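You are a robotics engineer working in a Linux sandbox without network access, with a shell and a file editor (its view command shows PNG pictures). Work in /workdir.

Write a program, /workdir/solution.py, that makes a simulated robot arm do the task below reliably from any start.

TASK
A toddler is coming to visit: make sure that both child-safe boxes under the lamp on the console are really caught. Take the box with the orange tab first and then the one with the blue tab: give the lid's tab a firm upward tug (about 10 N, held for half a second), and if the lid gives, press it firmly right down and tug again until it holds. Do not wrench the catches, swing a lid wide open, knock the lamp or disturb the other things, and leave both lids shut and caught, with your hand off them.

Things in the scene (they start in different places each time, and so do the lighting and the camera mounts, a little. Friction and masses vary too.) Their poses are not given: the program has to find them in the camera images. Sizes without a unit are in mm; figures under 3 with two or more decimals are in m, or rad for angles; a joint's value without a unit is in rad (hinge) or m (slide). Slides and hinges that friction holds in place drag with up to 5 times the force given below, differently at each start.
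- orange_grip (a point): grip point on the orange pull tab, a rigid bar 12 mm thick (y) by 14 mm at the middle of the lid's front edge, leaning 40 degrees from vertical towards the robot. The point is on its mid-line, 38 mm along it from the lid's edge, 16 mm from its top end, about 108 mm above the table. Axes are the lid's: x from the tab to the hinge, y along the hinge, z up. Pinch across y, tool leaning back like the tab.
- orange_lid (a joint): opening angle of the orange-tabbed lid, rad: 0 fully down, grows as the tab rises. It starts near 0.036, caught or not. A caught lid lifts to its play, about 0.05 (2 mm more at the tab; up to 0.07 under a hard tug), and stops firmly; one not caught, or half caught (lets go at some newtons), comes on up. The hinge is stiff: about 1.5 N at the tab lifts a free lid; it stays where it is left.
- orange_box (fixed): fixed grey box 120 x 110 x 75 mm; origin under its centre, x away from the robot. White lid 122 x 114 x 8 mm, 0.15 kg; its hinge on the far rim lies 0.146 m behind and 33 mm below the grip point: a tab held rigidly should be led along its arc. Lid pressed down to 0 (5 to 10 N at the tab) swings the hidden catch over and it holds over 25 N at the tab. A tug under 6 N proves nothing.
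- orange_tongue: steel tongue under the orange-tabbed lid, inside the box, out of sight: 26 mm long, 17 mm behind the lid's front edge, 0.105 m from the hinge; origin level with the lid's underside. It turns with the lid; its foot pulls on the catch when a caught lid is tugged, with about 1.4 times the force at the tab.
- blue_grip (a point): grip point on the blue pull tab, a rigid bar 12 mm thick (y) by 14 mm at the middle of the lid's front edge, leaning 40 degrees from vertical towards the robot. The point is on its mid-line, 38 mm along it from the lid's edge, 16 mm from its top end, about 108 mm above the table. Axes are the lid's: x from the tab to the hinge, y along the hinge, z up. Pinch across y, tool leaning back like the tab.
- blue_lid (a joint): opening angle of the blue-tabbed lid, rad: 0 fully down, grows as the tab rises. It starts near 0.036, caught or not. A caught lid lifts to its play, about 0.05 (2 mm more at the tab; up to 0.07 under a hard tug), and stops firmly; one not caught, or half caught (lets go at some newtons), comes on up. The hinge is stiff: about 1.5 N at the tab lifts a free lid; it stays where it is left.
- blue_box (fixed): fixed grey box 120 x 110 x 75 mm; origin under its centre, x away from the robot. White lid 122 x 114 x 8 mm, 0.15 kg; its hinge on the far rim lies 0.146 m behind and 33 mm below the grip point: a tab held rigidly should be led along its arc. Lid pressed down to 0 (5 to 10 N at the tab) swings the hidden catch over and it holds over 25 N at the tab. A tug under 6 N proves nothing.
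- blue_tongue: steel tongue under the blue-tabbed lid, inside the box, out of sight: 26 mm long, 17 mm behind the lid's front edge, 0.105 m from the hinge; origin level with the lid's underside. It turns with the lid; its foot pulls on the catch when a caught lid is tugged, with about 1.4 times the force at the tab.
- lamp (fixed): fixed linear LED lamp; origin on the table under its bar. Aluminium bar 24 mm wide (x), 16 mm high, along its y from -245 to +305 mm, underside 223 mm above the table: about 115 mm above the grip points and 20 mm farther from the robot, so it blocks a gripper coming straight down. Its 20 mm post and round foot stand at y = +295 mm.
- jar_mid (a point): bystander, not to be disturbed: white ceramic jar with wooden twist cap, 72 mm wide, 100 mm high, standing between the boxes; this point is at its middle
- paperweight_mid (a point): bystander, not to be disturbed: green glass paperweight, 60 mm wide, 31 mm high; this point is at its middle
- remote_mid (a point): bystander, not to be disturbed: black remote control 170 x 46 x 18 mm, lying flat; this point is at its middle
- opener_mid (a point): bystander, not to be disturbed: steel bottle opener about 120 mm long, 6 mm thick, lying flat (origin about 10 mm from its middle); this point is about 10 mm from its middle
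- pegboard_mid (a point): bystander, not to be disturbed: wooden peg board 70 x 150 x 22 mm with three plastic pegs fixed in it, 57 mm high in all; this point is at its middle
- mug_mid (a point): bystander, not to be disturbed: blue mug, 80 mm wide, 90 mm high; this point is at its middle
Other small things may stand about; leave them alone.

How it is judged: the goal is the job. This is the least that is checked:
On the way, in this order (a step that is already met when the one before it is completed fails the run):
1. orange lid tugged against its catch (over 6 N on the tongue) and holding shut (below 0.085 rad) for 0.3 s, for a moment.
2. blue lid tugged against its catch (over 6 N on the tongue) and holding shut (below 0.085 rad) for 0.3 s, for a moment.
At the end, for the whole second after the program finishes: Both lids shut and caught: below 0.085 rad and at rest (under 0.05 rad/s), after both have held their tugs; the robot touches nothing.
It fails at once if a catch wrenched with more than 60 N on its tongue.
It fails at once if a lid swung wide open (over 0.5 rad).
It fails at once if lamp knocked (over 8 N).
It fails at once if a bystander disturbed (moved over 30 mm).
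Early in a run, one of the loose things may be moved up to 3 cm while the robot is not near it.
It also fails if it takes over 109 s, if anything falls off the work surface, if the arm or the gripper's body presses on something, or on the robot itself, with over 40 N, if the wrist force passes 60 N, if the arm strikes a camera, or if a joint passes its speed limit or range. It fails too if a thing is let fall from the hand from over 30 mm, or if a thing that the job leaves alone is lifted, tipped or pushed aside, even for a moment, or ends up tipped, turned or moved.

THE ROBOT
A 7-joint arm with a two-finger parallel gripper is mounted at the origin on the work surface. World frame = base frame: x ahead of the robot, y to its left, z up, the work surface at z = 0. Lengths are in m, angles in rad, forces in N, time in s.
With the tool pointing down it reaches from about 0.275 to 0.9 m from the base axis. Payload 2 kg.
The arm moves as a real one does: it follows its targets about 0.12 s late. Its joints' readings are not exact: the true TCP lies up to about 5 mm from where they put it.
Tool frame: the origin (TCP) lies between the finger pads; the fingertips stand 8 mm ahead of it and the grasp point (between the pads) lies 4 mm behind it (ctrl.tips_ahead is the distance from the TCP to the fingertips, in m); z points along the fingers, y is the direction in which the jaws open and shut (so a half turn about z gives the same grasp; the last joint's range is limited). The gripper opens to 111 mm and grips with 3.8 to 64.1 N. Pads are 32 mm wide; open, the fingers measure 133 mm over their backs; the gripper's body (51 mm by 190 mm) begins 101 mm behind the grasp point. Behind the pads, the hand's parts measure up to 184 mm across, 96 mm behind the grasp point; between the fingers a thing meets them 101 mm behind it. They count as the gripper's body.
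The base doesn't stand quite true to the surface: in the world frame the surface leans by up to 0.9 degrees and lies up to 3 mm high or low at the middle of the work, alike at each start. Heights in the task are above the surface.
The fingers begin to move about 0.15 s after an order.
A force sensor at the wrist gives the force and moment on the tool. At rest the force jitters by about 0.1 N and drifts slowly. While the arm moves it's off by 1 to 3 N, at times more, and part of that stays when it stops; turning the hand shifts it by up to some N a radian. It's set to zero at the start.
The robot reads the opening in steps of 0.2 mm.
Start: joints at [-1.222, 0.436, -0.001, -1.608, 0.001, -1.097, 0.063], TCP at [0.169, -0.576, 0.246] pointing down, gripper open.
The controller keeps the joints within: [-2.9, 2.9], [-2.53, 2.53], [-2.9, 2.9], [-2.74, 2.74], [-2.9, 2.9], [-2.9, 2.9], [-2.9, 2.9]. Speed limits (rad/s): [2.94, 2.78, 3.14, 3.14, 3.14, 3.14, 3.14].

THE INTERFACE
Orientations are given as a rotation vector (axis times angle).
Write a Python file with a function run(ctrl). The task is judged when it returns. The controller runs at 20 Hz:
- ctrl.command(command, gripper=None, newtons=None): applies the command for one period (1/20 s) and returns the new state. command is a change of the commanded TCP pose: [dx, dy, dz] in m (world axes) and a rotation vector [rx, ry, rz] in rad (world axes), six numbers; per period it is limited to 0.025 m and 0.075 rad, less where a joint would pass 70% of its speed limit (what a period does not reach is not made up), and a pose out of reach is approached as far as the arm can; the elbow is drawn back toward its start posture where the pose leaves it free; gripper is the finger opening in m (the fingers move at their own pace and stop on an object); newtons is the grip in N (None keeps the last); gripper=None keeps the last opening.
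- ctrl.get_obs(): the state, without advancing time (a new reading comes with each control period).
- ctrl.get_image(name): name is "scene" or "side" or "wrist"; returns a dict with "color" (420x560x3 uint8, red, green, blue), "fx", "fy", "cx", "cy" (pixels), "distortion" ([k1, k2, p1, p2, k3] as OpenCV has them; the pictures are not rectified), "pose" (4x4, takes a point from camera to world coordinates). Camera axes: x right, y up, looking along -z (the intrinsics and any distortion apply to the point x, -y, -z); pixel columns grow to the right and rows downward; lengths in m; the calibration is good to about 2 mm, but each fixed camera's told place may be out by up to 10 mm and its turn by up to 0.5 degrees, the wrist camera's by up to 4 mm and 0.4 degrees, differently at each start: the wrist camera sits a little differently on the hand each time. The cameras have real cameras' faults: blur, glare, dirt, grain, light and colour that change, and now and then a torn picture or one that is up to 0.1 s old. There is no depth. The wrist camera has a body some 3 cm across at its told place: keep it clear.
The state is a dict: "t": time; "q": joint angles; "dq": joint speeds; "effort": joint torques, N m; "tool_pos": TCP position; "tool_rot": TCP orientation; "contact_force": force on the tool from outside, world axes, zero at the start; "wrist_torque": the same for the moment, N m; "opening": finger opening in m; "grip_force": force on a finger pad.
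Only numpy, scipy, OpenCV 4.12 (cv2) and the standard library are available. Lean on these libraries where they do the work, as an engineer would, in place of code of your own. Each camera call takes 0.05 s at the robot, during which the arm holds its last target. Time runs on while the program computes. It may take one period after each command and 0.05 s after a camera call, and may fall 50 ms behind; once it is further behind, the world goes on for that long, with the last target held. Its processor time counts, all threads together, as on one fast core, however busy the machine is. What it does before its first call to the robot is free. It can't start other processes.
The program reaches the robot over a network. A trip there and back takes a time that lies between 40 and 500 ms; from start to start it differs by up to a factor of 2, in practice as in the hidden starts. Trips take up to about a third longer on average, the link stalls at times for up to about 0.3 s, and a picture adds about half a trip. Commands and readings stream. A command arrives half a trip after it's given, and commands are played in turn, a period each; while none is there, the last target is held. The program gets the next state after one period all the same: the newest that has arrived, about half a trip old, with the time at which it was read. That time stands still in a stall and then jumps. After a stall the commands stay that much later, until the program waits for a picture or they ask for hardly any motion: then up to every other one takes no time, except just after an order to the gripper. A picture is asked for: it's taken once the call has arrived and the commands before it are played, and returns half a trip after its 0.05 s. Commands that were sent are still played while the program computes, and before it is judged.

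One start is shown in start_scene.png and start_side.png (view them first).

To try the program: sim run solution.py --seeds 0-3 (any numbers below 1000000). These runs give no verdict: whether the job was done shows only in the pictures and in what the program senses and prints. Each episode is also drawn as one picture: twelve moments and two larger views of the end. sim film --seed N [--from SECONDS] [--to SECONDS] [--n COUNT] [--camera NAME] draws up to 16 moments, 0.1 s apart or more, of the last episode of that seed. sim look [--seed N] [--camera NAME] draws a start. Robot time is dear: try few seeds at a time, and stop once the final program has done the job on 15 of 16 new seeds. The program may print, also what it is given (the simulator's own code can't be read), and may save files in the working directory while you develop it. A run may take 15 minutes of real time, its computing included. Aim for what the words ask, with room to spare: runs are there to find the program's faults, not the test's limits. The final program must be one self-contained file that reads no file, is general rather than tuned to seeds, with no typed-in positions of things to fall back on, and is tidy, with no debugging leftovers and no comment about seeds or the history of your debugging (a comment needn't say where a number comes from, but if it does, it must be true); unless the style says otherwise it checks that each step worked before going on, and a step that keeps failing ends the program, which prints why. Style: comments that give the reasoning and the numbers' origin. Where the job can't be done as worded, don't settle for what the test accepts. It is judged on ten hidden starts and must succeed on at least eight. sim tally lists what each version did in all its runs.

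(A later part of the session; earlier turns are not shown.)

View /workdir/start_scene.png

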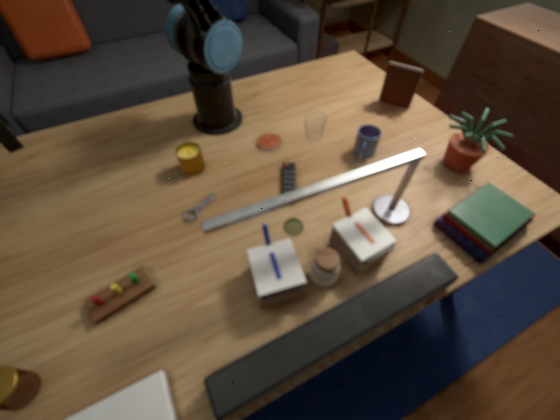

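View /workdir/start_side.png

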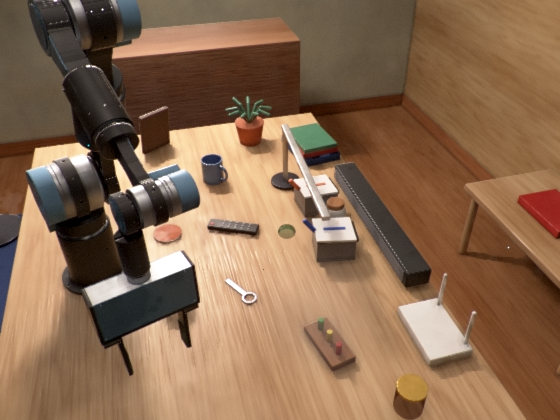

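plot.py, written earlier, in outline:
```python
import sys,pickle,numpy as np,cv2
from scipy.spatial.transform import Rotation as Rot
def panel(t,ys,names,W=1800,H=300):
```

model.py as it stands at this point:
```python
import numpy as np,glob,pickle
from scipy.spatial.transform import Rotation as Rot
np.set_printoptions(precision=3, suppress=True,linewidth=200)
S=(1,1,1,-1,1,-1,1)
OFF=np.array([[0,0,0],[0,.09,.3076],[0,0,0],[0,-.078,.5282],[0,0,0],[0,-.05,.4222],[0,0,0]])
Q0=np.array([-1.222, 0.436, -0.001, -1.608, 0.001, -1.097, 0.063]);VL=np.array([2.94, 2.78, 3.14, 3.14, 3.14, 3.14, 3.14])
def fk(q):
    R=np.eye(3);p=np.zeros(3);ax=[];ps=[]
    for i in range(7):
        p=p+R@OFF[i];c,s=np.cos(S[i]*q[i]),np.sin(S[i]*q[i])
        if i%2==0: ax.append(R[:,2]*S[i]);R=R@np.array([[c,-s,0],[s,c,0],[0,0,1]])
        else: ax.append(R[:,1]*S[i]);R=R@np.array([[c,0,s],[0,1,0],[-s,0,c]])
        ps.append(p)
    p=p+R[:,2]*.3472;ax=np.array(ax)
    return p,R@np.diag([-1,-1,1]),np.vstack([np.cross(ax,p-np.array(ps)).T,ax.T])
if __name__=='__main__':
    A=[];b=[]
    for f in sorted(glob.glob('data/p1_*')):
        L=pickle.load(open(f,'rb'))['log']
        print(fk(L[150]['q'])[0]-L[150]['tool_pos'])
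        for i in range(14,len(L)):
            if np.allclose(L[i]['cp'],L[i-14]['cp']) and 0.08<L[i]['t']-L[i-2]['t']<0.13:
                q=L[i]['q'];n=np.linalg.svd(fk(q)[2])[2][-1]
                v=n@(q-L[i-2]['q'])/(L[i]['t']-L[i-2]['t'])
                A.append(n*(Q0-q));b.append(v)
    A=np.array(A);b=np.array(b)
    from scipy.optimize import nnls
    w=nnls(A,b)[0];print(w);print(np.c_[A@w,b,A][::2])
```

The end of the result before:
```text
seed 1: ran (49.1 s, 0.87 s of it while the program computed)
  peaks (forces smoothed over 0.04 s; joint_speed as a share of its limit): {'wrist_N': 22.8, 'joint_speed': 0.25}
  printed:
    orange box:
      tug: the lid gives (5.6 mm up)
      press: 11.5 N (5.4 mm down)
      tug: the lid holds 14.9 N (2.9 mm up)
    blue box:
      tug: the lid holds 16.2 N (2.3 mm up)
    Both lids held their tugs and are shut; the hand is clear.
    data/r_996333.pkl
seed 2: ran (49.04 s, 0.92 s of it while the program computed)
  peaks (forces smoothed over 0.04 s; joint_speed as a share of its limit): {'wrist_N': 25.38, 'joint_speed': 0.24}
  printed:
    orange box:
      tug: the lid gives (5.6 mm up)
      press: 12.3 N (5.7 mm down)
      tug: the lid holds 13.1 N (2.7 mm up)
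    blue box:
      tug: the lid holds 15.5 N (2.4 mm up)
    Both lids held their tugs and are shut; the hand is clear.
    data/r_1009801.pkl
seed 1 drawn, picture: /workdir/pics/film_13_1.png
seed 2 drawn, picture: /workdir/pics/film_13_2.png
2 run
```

```bash
cd /workdir; python3 plot.py data/r_996333.pkl data/r_1009801.pkl
```

View /workdir/v.png

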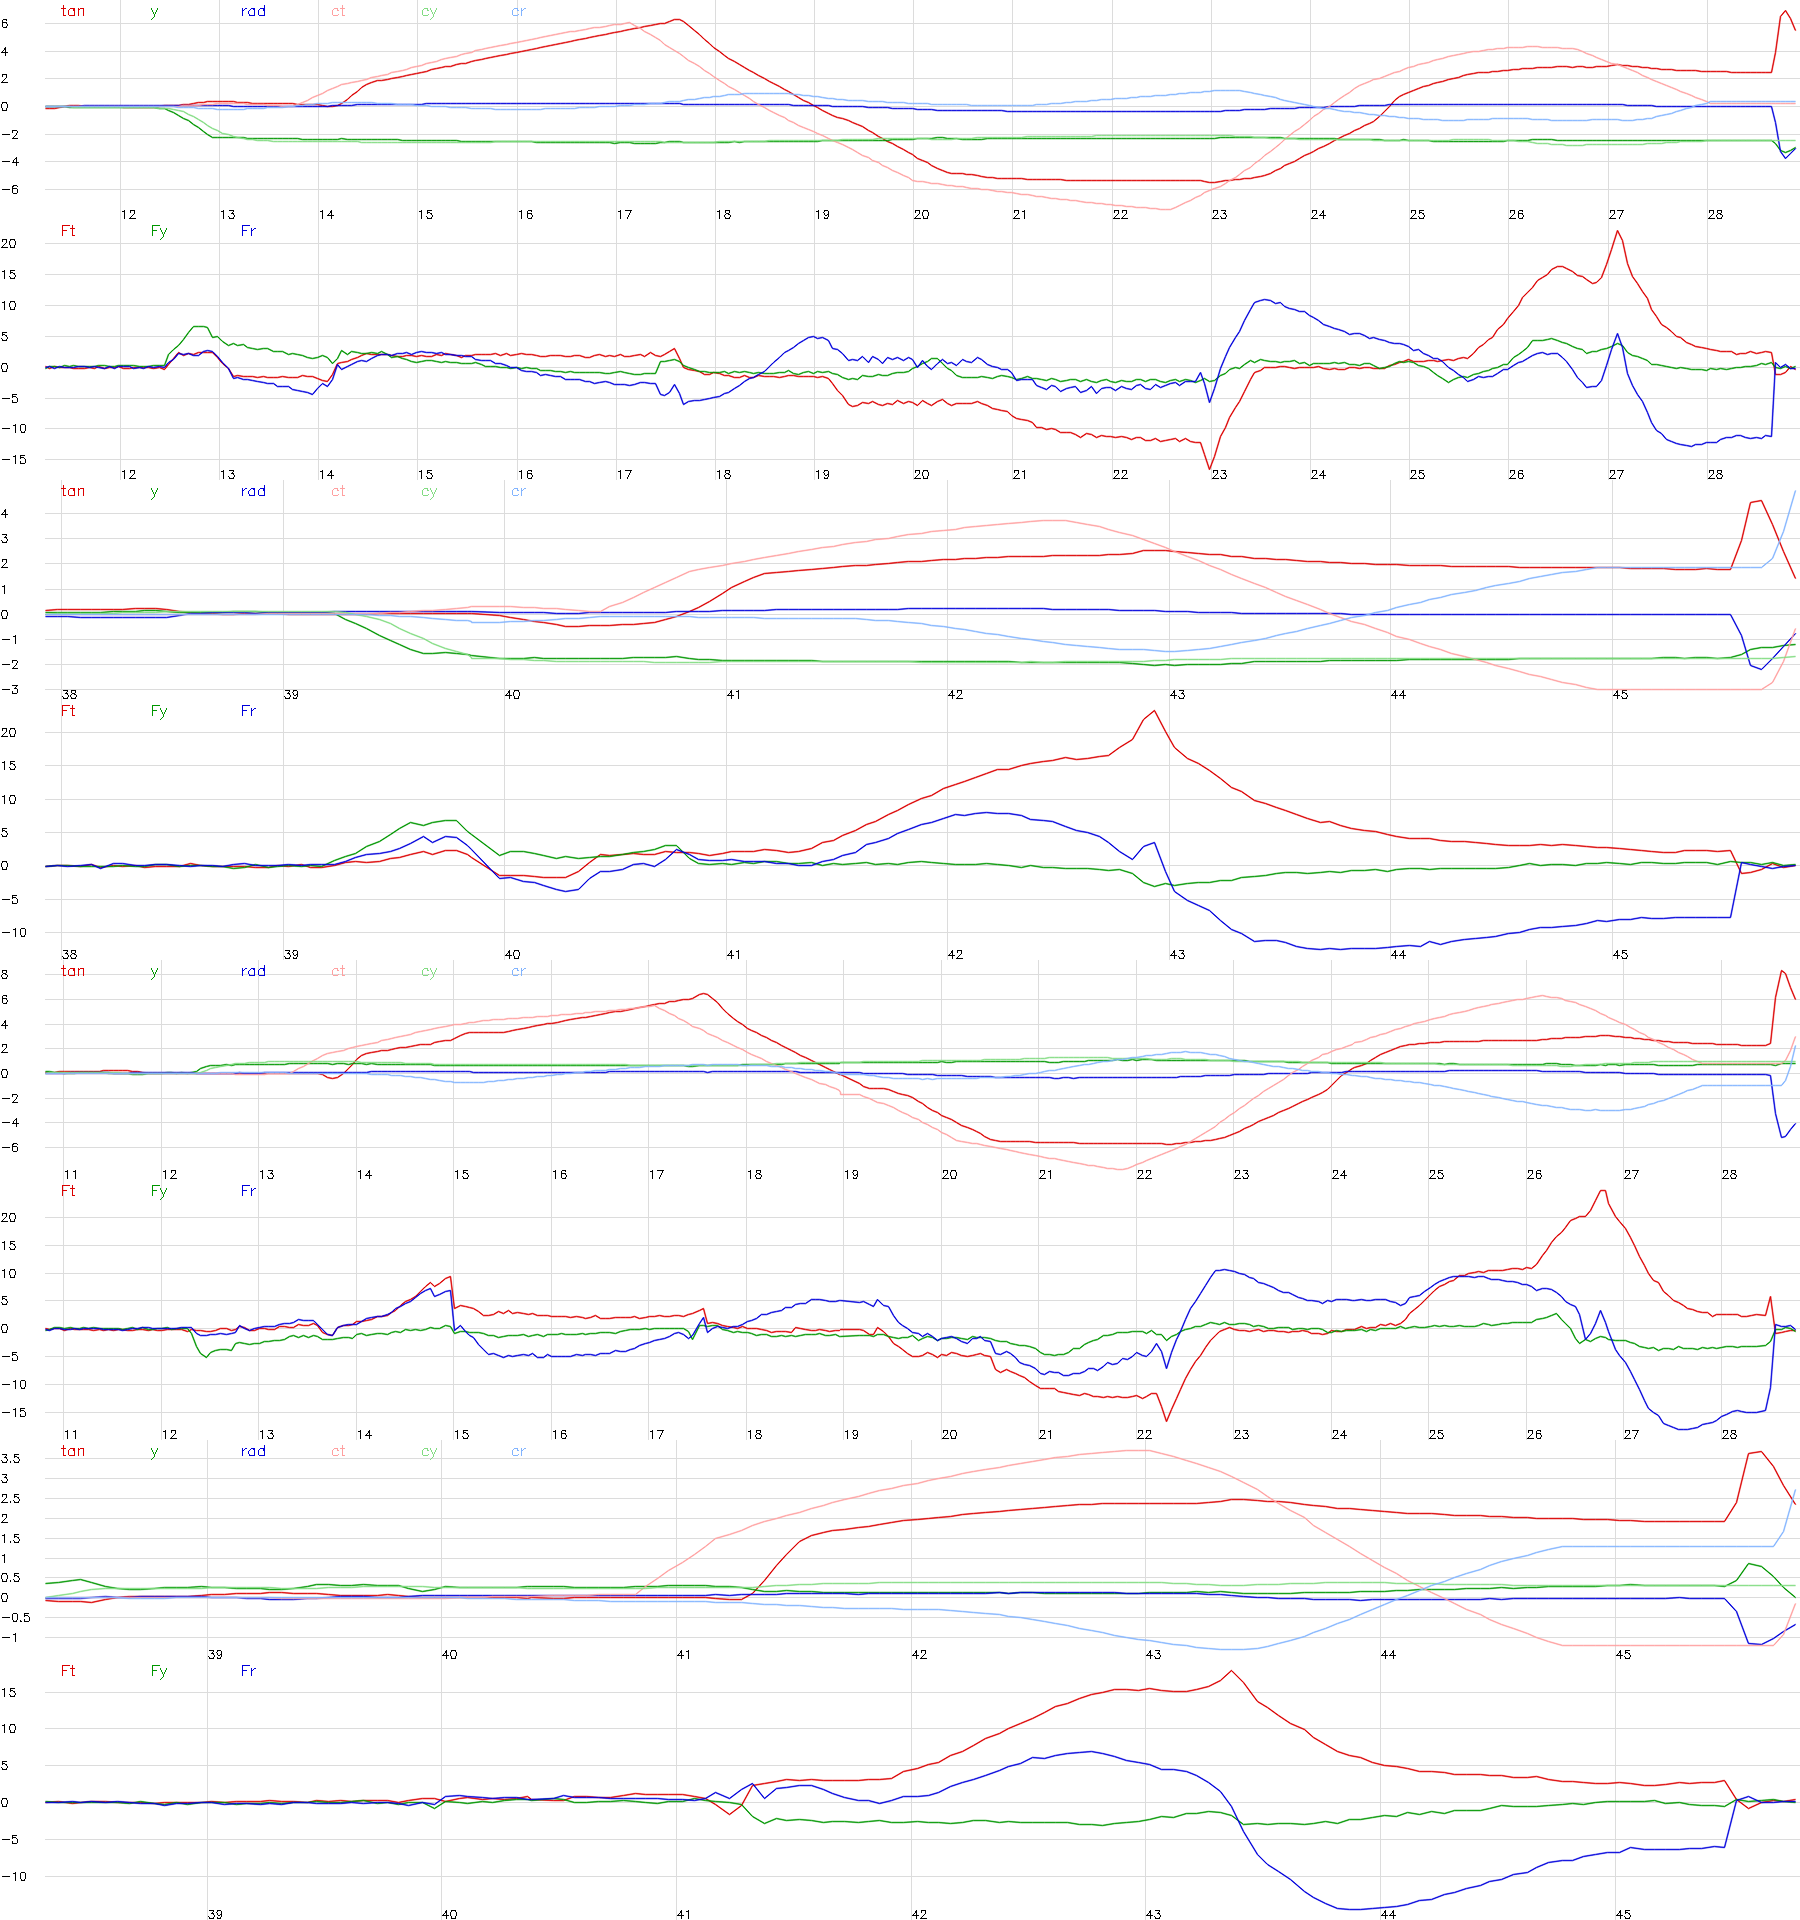

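```bash
cd /workdir; cp solution.py sol_v1.py; cat > joint.py <<'E'
from plot import *
from model import fk
import sol_v1
f=sys.argv[1];t0,t1=map(float,sys.argv[2:4])
d=pickle.load(open(f,'rb'));L=d['log']
class C:
    MotionError=KeyError;i=0;v=0;cm=[]
    def get_obs(s): return L[0]
    def get_image(s,n): s.v+=1;return d['views'][s.v-1][1]
    def command(s,c,**k): s.cm.append(c);s.i+=1;return L[s.i-1]
if 'c' in L[0]: cm=[o['c'] for o in L]
else:
  c=C()
  try: sol_v1.run(c)
  except IndexError: pass
  cm=c.cm
r=Rot.from_rotvec(L[0]['tool_rot']);CR=[]
for k in cm: r=Rot.from_rotvec(k[3:])*r;CR.append(r)
T=[];E=[];U=[];X=[];Q=[];RE=[];D=8
for i,o in enumerate(L[:len(CR)]):
    if t0<o['t']<t1:
        if not T: z=o
        p,R,J=fk(o['q']);e=np.r_[L[i-D]['cp']-p,(CR[i-D]*Rot.from_matrix(R).inv()).as_rotvec()]
        F=z['contact_force']-o['contact_force'];M=z['wrist_torque']-o['wrist_torque']-np.cross(.21*R[:,2],F)
        T.append(o['t']);E.append(np.linalg.pinv(J)@e*1e3);U.append(o['effort']-z['effort']);X.append(J.T@np.r_[F,M]);Q.append((o['q']-z['q'])*1e3);RE.append(np.r_[R.T@e[:3],R.T@e[3:]]*1e3)
T,E,U,X,Q,RE=map(np.array,(T,E,U,X,Q,RE));print(z['q'])
cv2.imwrite('v.png',np.vstack([panel(T,RE.T,'ex ey ez rx ry rz'.split())]+[panel(T,[E[:,j],U[:,j],X[:,j],Q[:,j]/10],['err%d'%(j+1),'effort','JtF','q/10']) for j in(1,3,5)]))
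E
python3 joint.py data/r_1009801.pkl 11.3 29.5
```

View /workdir/v.png

```text
orange box:
  tug: the lid gives (5.6 mm up)
  press: 12.3 N (5.7 mm down)
  tug: the lid holds 13.1 N (2.7 mm up)
blue box:
  tug: the lid holds 15.5 N (2.4 mm up)
Both lids held their tugs and are shut; the hand is clear.
[-0.093  0.508 -0.056 -2.301  0.181  0.365 -0.05 ]
```

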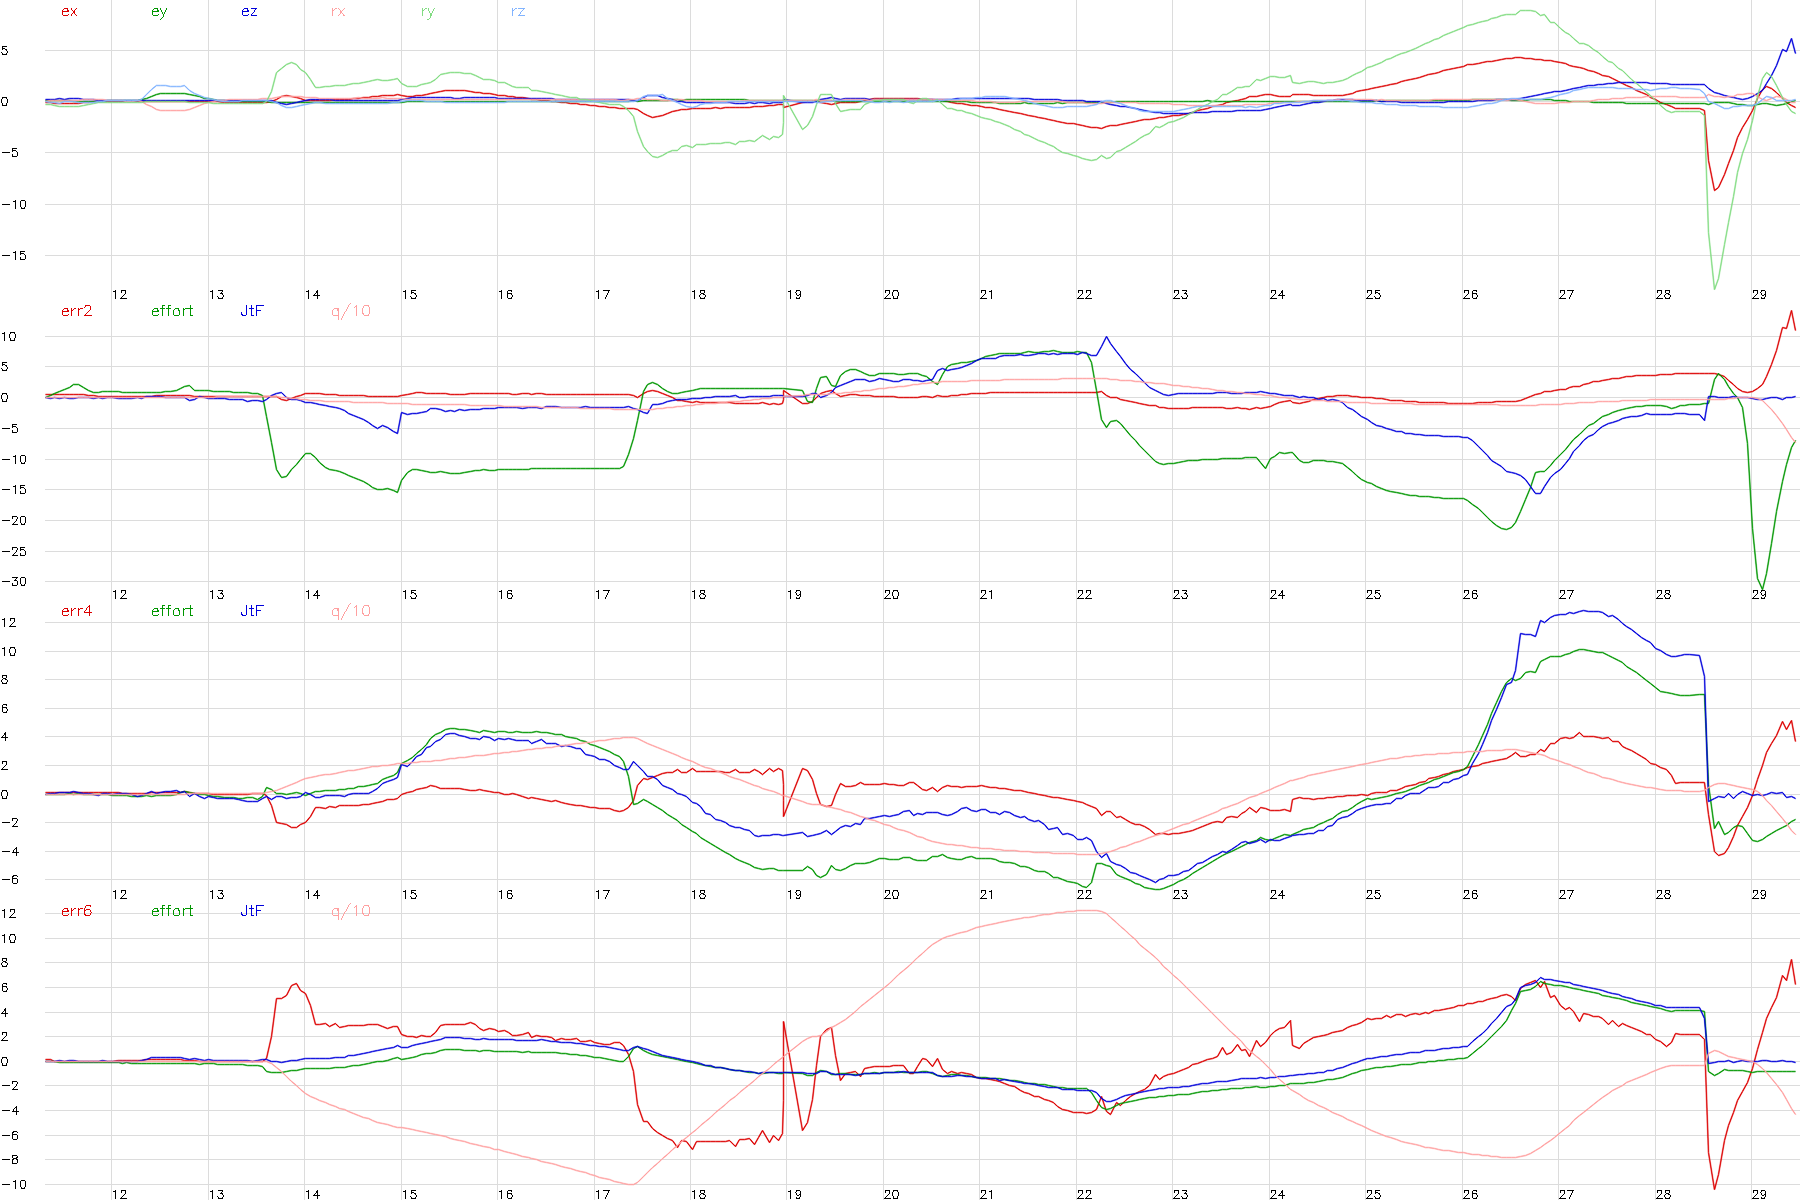

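```bash
cd /workdir; ls data; python3 joint.py data/r_996333.pkl 20 29.7 >/dev/null; cp v.png v1.png; python3 joint.py data/r_996333.pkl 38 46.5 >/dev/null; cp v.png v2.png
python3 - <<'E'
import pickle,numpy as np
np.set_printoptions(precision=1, suppress=True,linewidth=220)
for f,a,b in (('data/r_1009801.pkl',24.8,27.2),('data/r_991747.pkl',46.8,49.2),('data/r_991747.pkl',41.0,43)):
    L=pickle.load(open(f,'rb'))['log'];print(f)
    for p,o in zip(L[0::2],L[2::2]):
        if a<o['t']<b and o['t']>p['t']: print('%.2f'%o['t'],(o['q']-p['q'])/(o['t']-p['t'])*1e3,o['effort'],o['contact_force'],round(o['grip_force'],1))
E
```

View /workdir/v1.png

View /workdir/v2.png

```text
p0_1000011.pkl
p0_1007463.pkl
p0_1009801.pkl
p0_1010324.pkl
p0_991747.pkl
p0_996333.pkl
p1_1009801.pkl
p1_991747.pkl
p1_996333.pkl
r_1009801.pkl
r_991747.pkl
r_996333.pkl
data/r_1009801.pkl
24.86 [  1.5  -6.3  -4.5  14.7   5.  -38.2  -5.7] [  2.6 -43.1  -6.1   6.9   0.4   1.2  -0.2] [ 4.4 -1.8 -4.9] 35.0
24.96 [  1.4  -5.5  -3.9  13.8   4.6 -35.9  -5.7] [  2.6 -44.3  -6.3   7.4   0.3   1.4  -0.2] [ 4.9 -1.8 -6.8] 35.0
25.06 [  1.2  -5.4  -3.9  13.6   4.5 -35.6  -5.5] [  2.7 -45.1  -6.4   7.5   0.3   1.6  -0.2] [ 5.5 -2.3 -8.8] 35.0
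25.16 [  0.8  -4.7  -3.5  12.9   4.2 -33.3  -5.2] [  2.7 -45.8  -6.5   7.6   0.3   1.7  -0.2] [  6.   -2.4 -10.1] 35.0
25.26 [  0.5  -4.   -2.4  11.3   4.2 -29.2  -5. ] [  2.8 -46.3  -6.6   7.8   0.2   1.8  -0.2] [  6.4  -2.3 -11. ] 35.0
25.37 [  0.2  -3.4  -2.    9.7   4.2 -25.1  -5. ] [  2.7 -46.6  -6.6   8.    0.2   1.9  -0.2] [  6.2  -2.3 -11.8] 35.0
25.47 [ -0.1  -2.8  -1.4   8.1   4.  -20.7  -4.5] [  2.5 -46.9  -6.7   8.2   0.2   2.   -0.2] [  5.8  -2.3 -12.2] 35.0
25.56 [  0.   -2.5  -1.1   7.    3.9 -17.8  -4.4] [  2.3 -47.1  -6.6   8.5   0.2   2.1  -0.2] [  5.9  -2.7 -12.3] 35.0
25.65 [  0.1  -2.   -1.    6.3   3.9 -15.8  -4.4] [  2.  -47.2  -6.5   8.7   0.1   2.2  -0.2] [  5.4  -2.3 -12.6] 35.0
25.76 [ -0.   -1.7  -0.7   5.4   3.9 -13.4  -4.2] [  1.6 -47.3  -6.4   9.    0.1   2.3  -0.2] [  5.2  -2.5 -12.5] 35.0
25.86 [ -0.   -1.6  -0.6   4.7   3.8 -11.9  -3.9] [  1.2 -47.4  -6.3   9.2   0.1   2.3  -0.3] [  4.9  -2.6 -12.7] 35.0
25.96 [ -0.1  -1.4  -0.3   4.4   3.6 -10.9  -3.7] [  0.8 -47.5  -6.2   9.5   0.    2.4  -0.3] [  4.5  -2.5 -12.5] 35.0
26.06 [ -0.   -1.3  -0.5   4.2   3.5 -10.1  -3.8] [  0.4 -47.7  -6.1   9.8  -0.    2.5  -0.3] [  4.   -2.5 -12.6] 35.0
26.17 [ 0.1 -2.1 -0.5  3.8  2.3 -8.9 -5.2] [ -0.9 -49.1  -5.9  11.4  -0.2   3.2  -0.3] [  2.9  -2.9 -14.7] 35.0
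26.26 [-0.1 -2.2 -0.3  3.7  2.6 -9.4 -4.6] [ -2.1 -50.5  -5.8  12.7  -0.3   3.9  -0.3] [  2.   -3.1 -16.9] 35.0
26.36 [-1.1 -1.8  0.   3.5  1.7 -8.6 -4.3] [ -2.5 -51.9  -5.6  14.3  -0.4   4.7  -0.3] [  0.6  -2.  -18.4] 35.0
26.46 [-1.9 -2.   0.3  3.3 -0.2 -8.4 -4. ] [ -3.6 -52.4  -5.1  15.7  -0.4   5.5  -0.3] [ -0.9   0.  -20.1] 35.0
26.55 [-2.6 -0.5  1.3 -0.3 -0.2  0.8 -2.6] [ -5.6 -51.3  -3.9  15.9  -0.4   6.9  -0.3] [ -1.9   3.1 -20.3] 35.0
26.66 [-7.3  0.1  8.9 -7.6  0.3 18.4 -1.5] [ -5.1 -47.7  -4.   16.4  -0.5   8.   -0.3] [ -5.4   3.8 -20.4] 35.0
26.76 [ -9.3   0.5  12.7 -16.   -0.   36.8  -1.2] [ -4.6 -43.3  -4.2  16.4  -0.5   8.3  -0.2] [ -2.7   2.2 -25.1] 35.0
26.85 [ -8.4   4.5  12.9 -20.2  -0.   51.4  -0.2] [ -4.5 -43.1  -4.3  17.3  -0.5   8.5  -0.2] [ -5.6   3.4 -21.8] 35.0
26.96 [ -5.4   7.5  10.7 -22.8   0.   58.8  -0.2] [ -5.2 -41.3  -3.8  17.5  -0.4   8.4  -0.2] [ -8.7   4.6 -17.5] 35.0
27.07 [ -5.4   7.7  11.2 -24.   -0.   62.4  -0.2] [ -5.6 -39.4  -3.5  17.6  -0.4   8.3  -0.1] [-10.5   5.5 -14. ] 35.0
27.16 [ -6.9   8.9  13.1 -26.6  -0.1  69.5  -0. ] [ -5.7 -37.9  -3.4  17.9  -0.5   8.1  -0. ] [-12.5   6.6 -10. ] 35.0
data/r_991747.pkl
46.86 [-16.4 -15.6  11.8  11.5 -20.6 -33.7   0.1] [  1.6 -57.2  -8.1  10.1  -1.3   1.6  -0.2] [  7.   -6.3 -12. ] 40.0
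46.96 [-16.2 -15.6  11.9  11.4 -21.2 -33.7   3.3] [  2.  -58.2  -8.5  10.1  -1.3   1.7  -0.2] [  8.   -6.7 -14.3] 40.0
47.06 [-16.6 -15.6  12.2  11.4 -21.6 -33.7   3.6] [  2.4 -59.1  -8.9  10.2  -1.3   1.7  -0.2] [  9.3  -6.7 -16.7] 40.0
47.15 [-16.5 -15.4  12.1  11.2 -21.9 -33.4   3.8] [  2.7 -60.   -9.2  10.2  -1.3   1.7  -0.2] [ 10.7  -7.1 -18.5] 40.0
47.26 [-16.7 -15.6  12.4  11.4 -22.5 -33.7   4. ] [  3.  -61.   -9.7  10.3  -1.3   1.7  -0.2] [ 12.1  -7.4 -20.9] 40.0
47.36 [-16.8 -15.2  12.5  11.2 -23.  -33.8   4.4] [  3.4 -62.  -10.1  10.4  -1.3   1.7  -0.2] [ 13.   -7.5 -22.5] 40.0
47.45 [-17.  -15.6  12.9  11.2 -23.2 -33.8   4.8] [  3.7 -62.8 -10.4  10.4  -1.3   1.8  -0.2] [ 14.8  -8.1 -25. ] 40.0
47.56 [-15.6 -14.3  12.1   9.9 -22.  -30.1   6.2] [  5.5 -61.2 -11.2  10.2  -1.3   1.9  -0.2] [ 15.9  -8.3 -27.5] 40.0
47.66 [ -5.2  -4.5   4.4   1.2 -13.8  -6.5  10.2] [  4.6 -62.4 -11.2  10.3  -1.3   1.9  -0.2] [ 15.2  -8.1 -26.9] 40.0
47.76 [ -0.    0.1  -0.   -0.  -11.2  -1.4  11.1] [  4.6 -62.2 -11.1  10.1  -1.4   1.9  -0.2] [ 15.3  -8.3 -26.7] 40.0
47.85 [ -0.1  -0.1  -0.1  -0.1 -10.4  -1.2  10.8] [  4.7 -62.2 -11.1  10.   -1.4   2.   -0.2] [ 14.9  -8.5 -26.7] 40.0
47.96 [ 0.1  0.1 -0.  -0.2 -9.7 -1.1 10.2] [  4.7 -62.1 -11.1   9.8  -1.4   2.1  -0.2] [ 14.7  -8.4 -26.6] 40.0
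48.06 [-0.   0.1  0.  -0.  -9.4 -1.1  9.9] [  4.8 -62.  -11.1   9.6  -1.4   2.1  -0.2] [ 14.4  -8.7 -26.5] 40.0
48.16 [ 0.  -0.   0.  -0.1 -9.  -1.   9.5] [  4.8 -62.  -11.1   9.4  -1.4   2.2  -0.2] [ 13.9  -8.7 -26.6] 40.0
48.26 [-0.  -0.   0.  -0.1 -8.7 -0.8  8.9] [  4.9 -62.  -11.1   9.3  -1.4   2.3  -0.2] [ 13.9  -8.8 -26.5] 40.0
48.36 [-0.1  0.1 -0.  -0.  -8.5 -0.9  8.2] [  4.9 -61.9 -11.1   9.1  -1.4   2.4  -0.2] [ 13.4  -8.8 -26. ] 40.0
48.46 [ 0.  -0.1 -0.  -0.2 -7.9 -0.9  8.3] [  4.9 -61.9 -11.1   9.1  -1.4   2.4  -0.2] [ 13.   -9.1 -26.2] 40.0
48.56 [ 0.1 -0.1  0.1 -0.8 -8.   0.2  7.9] [  5.  -61.8 -11.1   9.   -1.4   2.5  -0.2] [ 13.5  -8.6 -26.3] 40.0
48.66 [-0.   0.2  0.1 -0.4 -7.4  0.1  7.5] [  5.  -61.8 -11.1   9.   -1.4   2.5  -0.2] [ 13.4  -8.5 -26.1] 40.0
48.76 [-0.  -0.  -0.1 -0.6 -7.2  0.   7.2] [  5.1 -61.7 -11.1   8.9  -1.4   2.5  -0.2] [ 13.6  -8.5 -26.2] 40.0
48.85 [ 0.1 -0.1  0.1 -0.5 -6.8  0.   6.9] [  5.1 -61.7 -11.1   8.9  -1.4   2.6  -0.2] [ 13.6  -8.3 -26.4] 40.0
48.96 [ 0.   0.   0.  -0.4 -6.6  0.1  6.6] [  5.1 -61.7 -11.1   8.9  -1.4   2.6  -0.2] [ 13.5  -8.3 -26.1] 40.0
49.05 [-0.  -0.1 -0.  -0.5 -6.3 -0.1  6.3] [  5.1 -61.6 -11.1   8.8  -1.4   2.6  -0.2] [ 13.7  -8.1 -26.5] 40.0
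49.16 [ 0.   0.   0.1 -0.4 -6.   0.   6.1] [  5.2 -61.6 -11.1   8.8  -1.4   2.6  -0.2] [ 13.5  -8.  -26.5] 40.0
data/r_991747.pkl
41.06 [  1.1   1.1  -2.9  -2.5 -20.8   2.1  21.8] [  2.7 -39.9 -13.    5.5  -0.8   1.9   0.1] [-0.7  0.2 -0.2] 0.0
41.15 [  1.2   1.1  -1.8  -2.2 -19.8   2.2  20.9] [  2.7 -40.  -13.    5.5  -0.8   1.9   0.1] [-0.9  0.4  0.1] 0.0
41.26 [  5.    0.8   2.6   1.7 -21.8  10.1  19.7] [ -0.8 -39.5 -14.8   4.   -0.4   1.2   0.1] [-3.1 13.8  1.6] 5.5
41.36 [  7.1   0.5   2.2   0.2 -16.8   5.8  20.8] [ -0.8 -39.9 -14.6   4.3  -0.7   1.4   0.1] [ 1.7  1.4 -2.5] 5.0
41.45 [  0.7   1.8  -1.7  -0.7 -16.5  -0.   17.5] [ -1.7 -40.1 -15.1   4.   -0.7   1.3   0.1] [-0.   3.2 -0.5] 5.0
41.56 [  0.    0.3  -0.8  -1.7 -17.    0.4  17.1] [ -2.8 -39.4 -15.8   3.5  -0.6   1.2   0.1] [ 0.   4.4 -0.9] 5.0
41.65 [  0.2   0.4  -0.7  -1.6 -16.1   0.4  16.3] [ -3.6 -39.3 -16.3   3.   -0.6   1.1   0.1] [ 0.1  5.3 -1.1] 5.0
41.75 [  0.1   0.5  -0.5  -1.1 -15.4   0.2  15.8] [ -3.4 -39.1 -16.5   2.9  -0.6   1.2   0.1] [-0.4  6.1 -0.5] 5.0
41.85 [  0.1   0.3  -0.4  -1.4 -14.5   0.9  15.1] [ -3.2 -38.9 -16.6   2.9  -0.6   1.2   0.1] [-1.   6.3 -0.3] 5.0
41.96 [  0.    0.3  -0.   -1.6 -13.8   1.7  14.4] [ -2.9 -38.7 -16.7   2.9  -0.6   1.2   0.1] [-1.1  6.4  0.5] 5.0
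42.05 [  0.1   0.4  -0.3  -1.4 -13.2   1.2  13.9] [ -2.7 -38.6 -16.8   2.9  -0.6   1.2   0.1] [-1.5  6.9  0.5] 5.0
42.16 [  0.1   0.3  -0.1  -1.4 -12.7   1.3  13.2] [ -2.5 -38.5 -17.    2.9  -0.5   1.2   0.1] [-1.6  7.1  0.4] 5.0
42.26 [  0.    0.6  -0.1  -1.3 -12.    1.   12.6] [ -2.3 -38.5 -17.1   2.9  -0.6   1.2   0.1] [-1.9  7.4  0.7] 5.0
42.36 [  0.3   0.7  -0.2  -0.8 -11.1   0.5  12.4] [ -1.6 -38.  -17.3   3.   -0.5   1.2   0.1] [-2.2  7.2  0.7] 5.0
42.46 [ 3.2  2.7 -2.9 -0.1 -8.8 -0.3 13.4] [ -1.7 -38.3 -17.    3.5  -0.6   1.1   0.1] [-1.9  6.7  0.2] 5.0
42.56 [ 4.7  4.1 -4.7 -0.1 -8.5  0.1 13.6] [ -1.6 -38.7 -16.7   3.9  -0.6   0.9   0.1] [-1.8  6.6  0.5] 5.0
42.66 [ 4.8  4.  -4.5 -0.  -8.2  0.1 13.5] [ -1.3 -38.8 -16.4   4.4  -0.6   0.8   0.1] [-1.4  6.2  0.4] 5.0
42.76 [ 4.2  3.7 -4.2 -0.  -8.  -0.  13.1] [ -1.  -38.9 -16.2   4.9  -0.6   0.7   0.1] [-1.4  5.6  0.3] 5.0
42.86 [ 4.1  3.6 -4.  -0.  -7.9  0.  12.7] [ -0.8 -38.9 -16.    5.3  -0.6   0.6   0.1] [-1.1  5.6  0.3] 5.0
42.96 [ 3.9  3.3 -3.7  0.  -7.9 -0.6 12.6] [ -0.5 -39.  -15.8   5.7  -0.6   0.5   0.1] [-0.5  5.   0.2] 5.0
```

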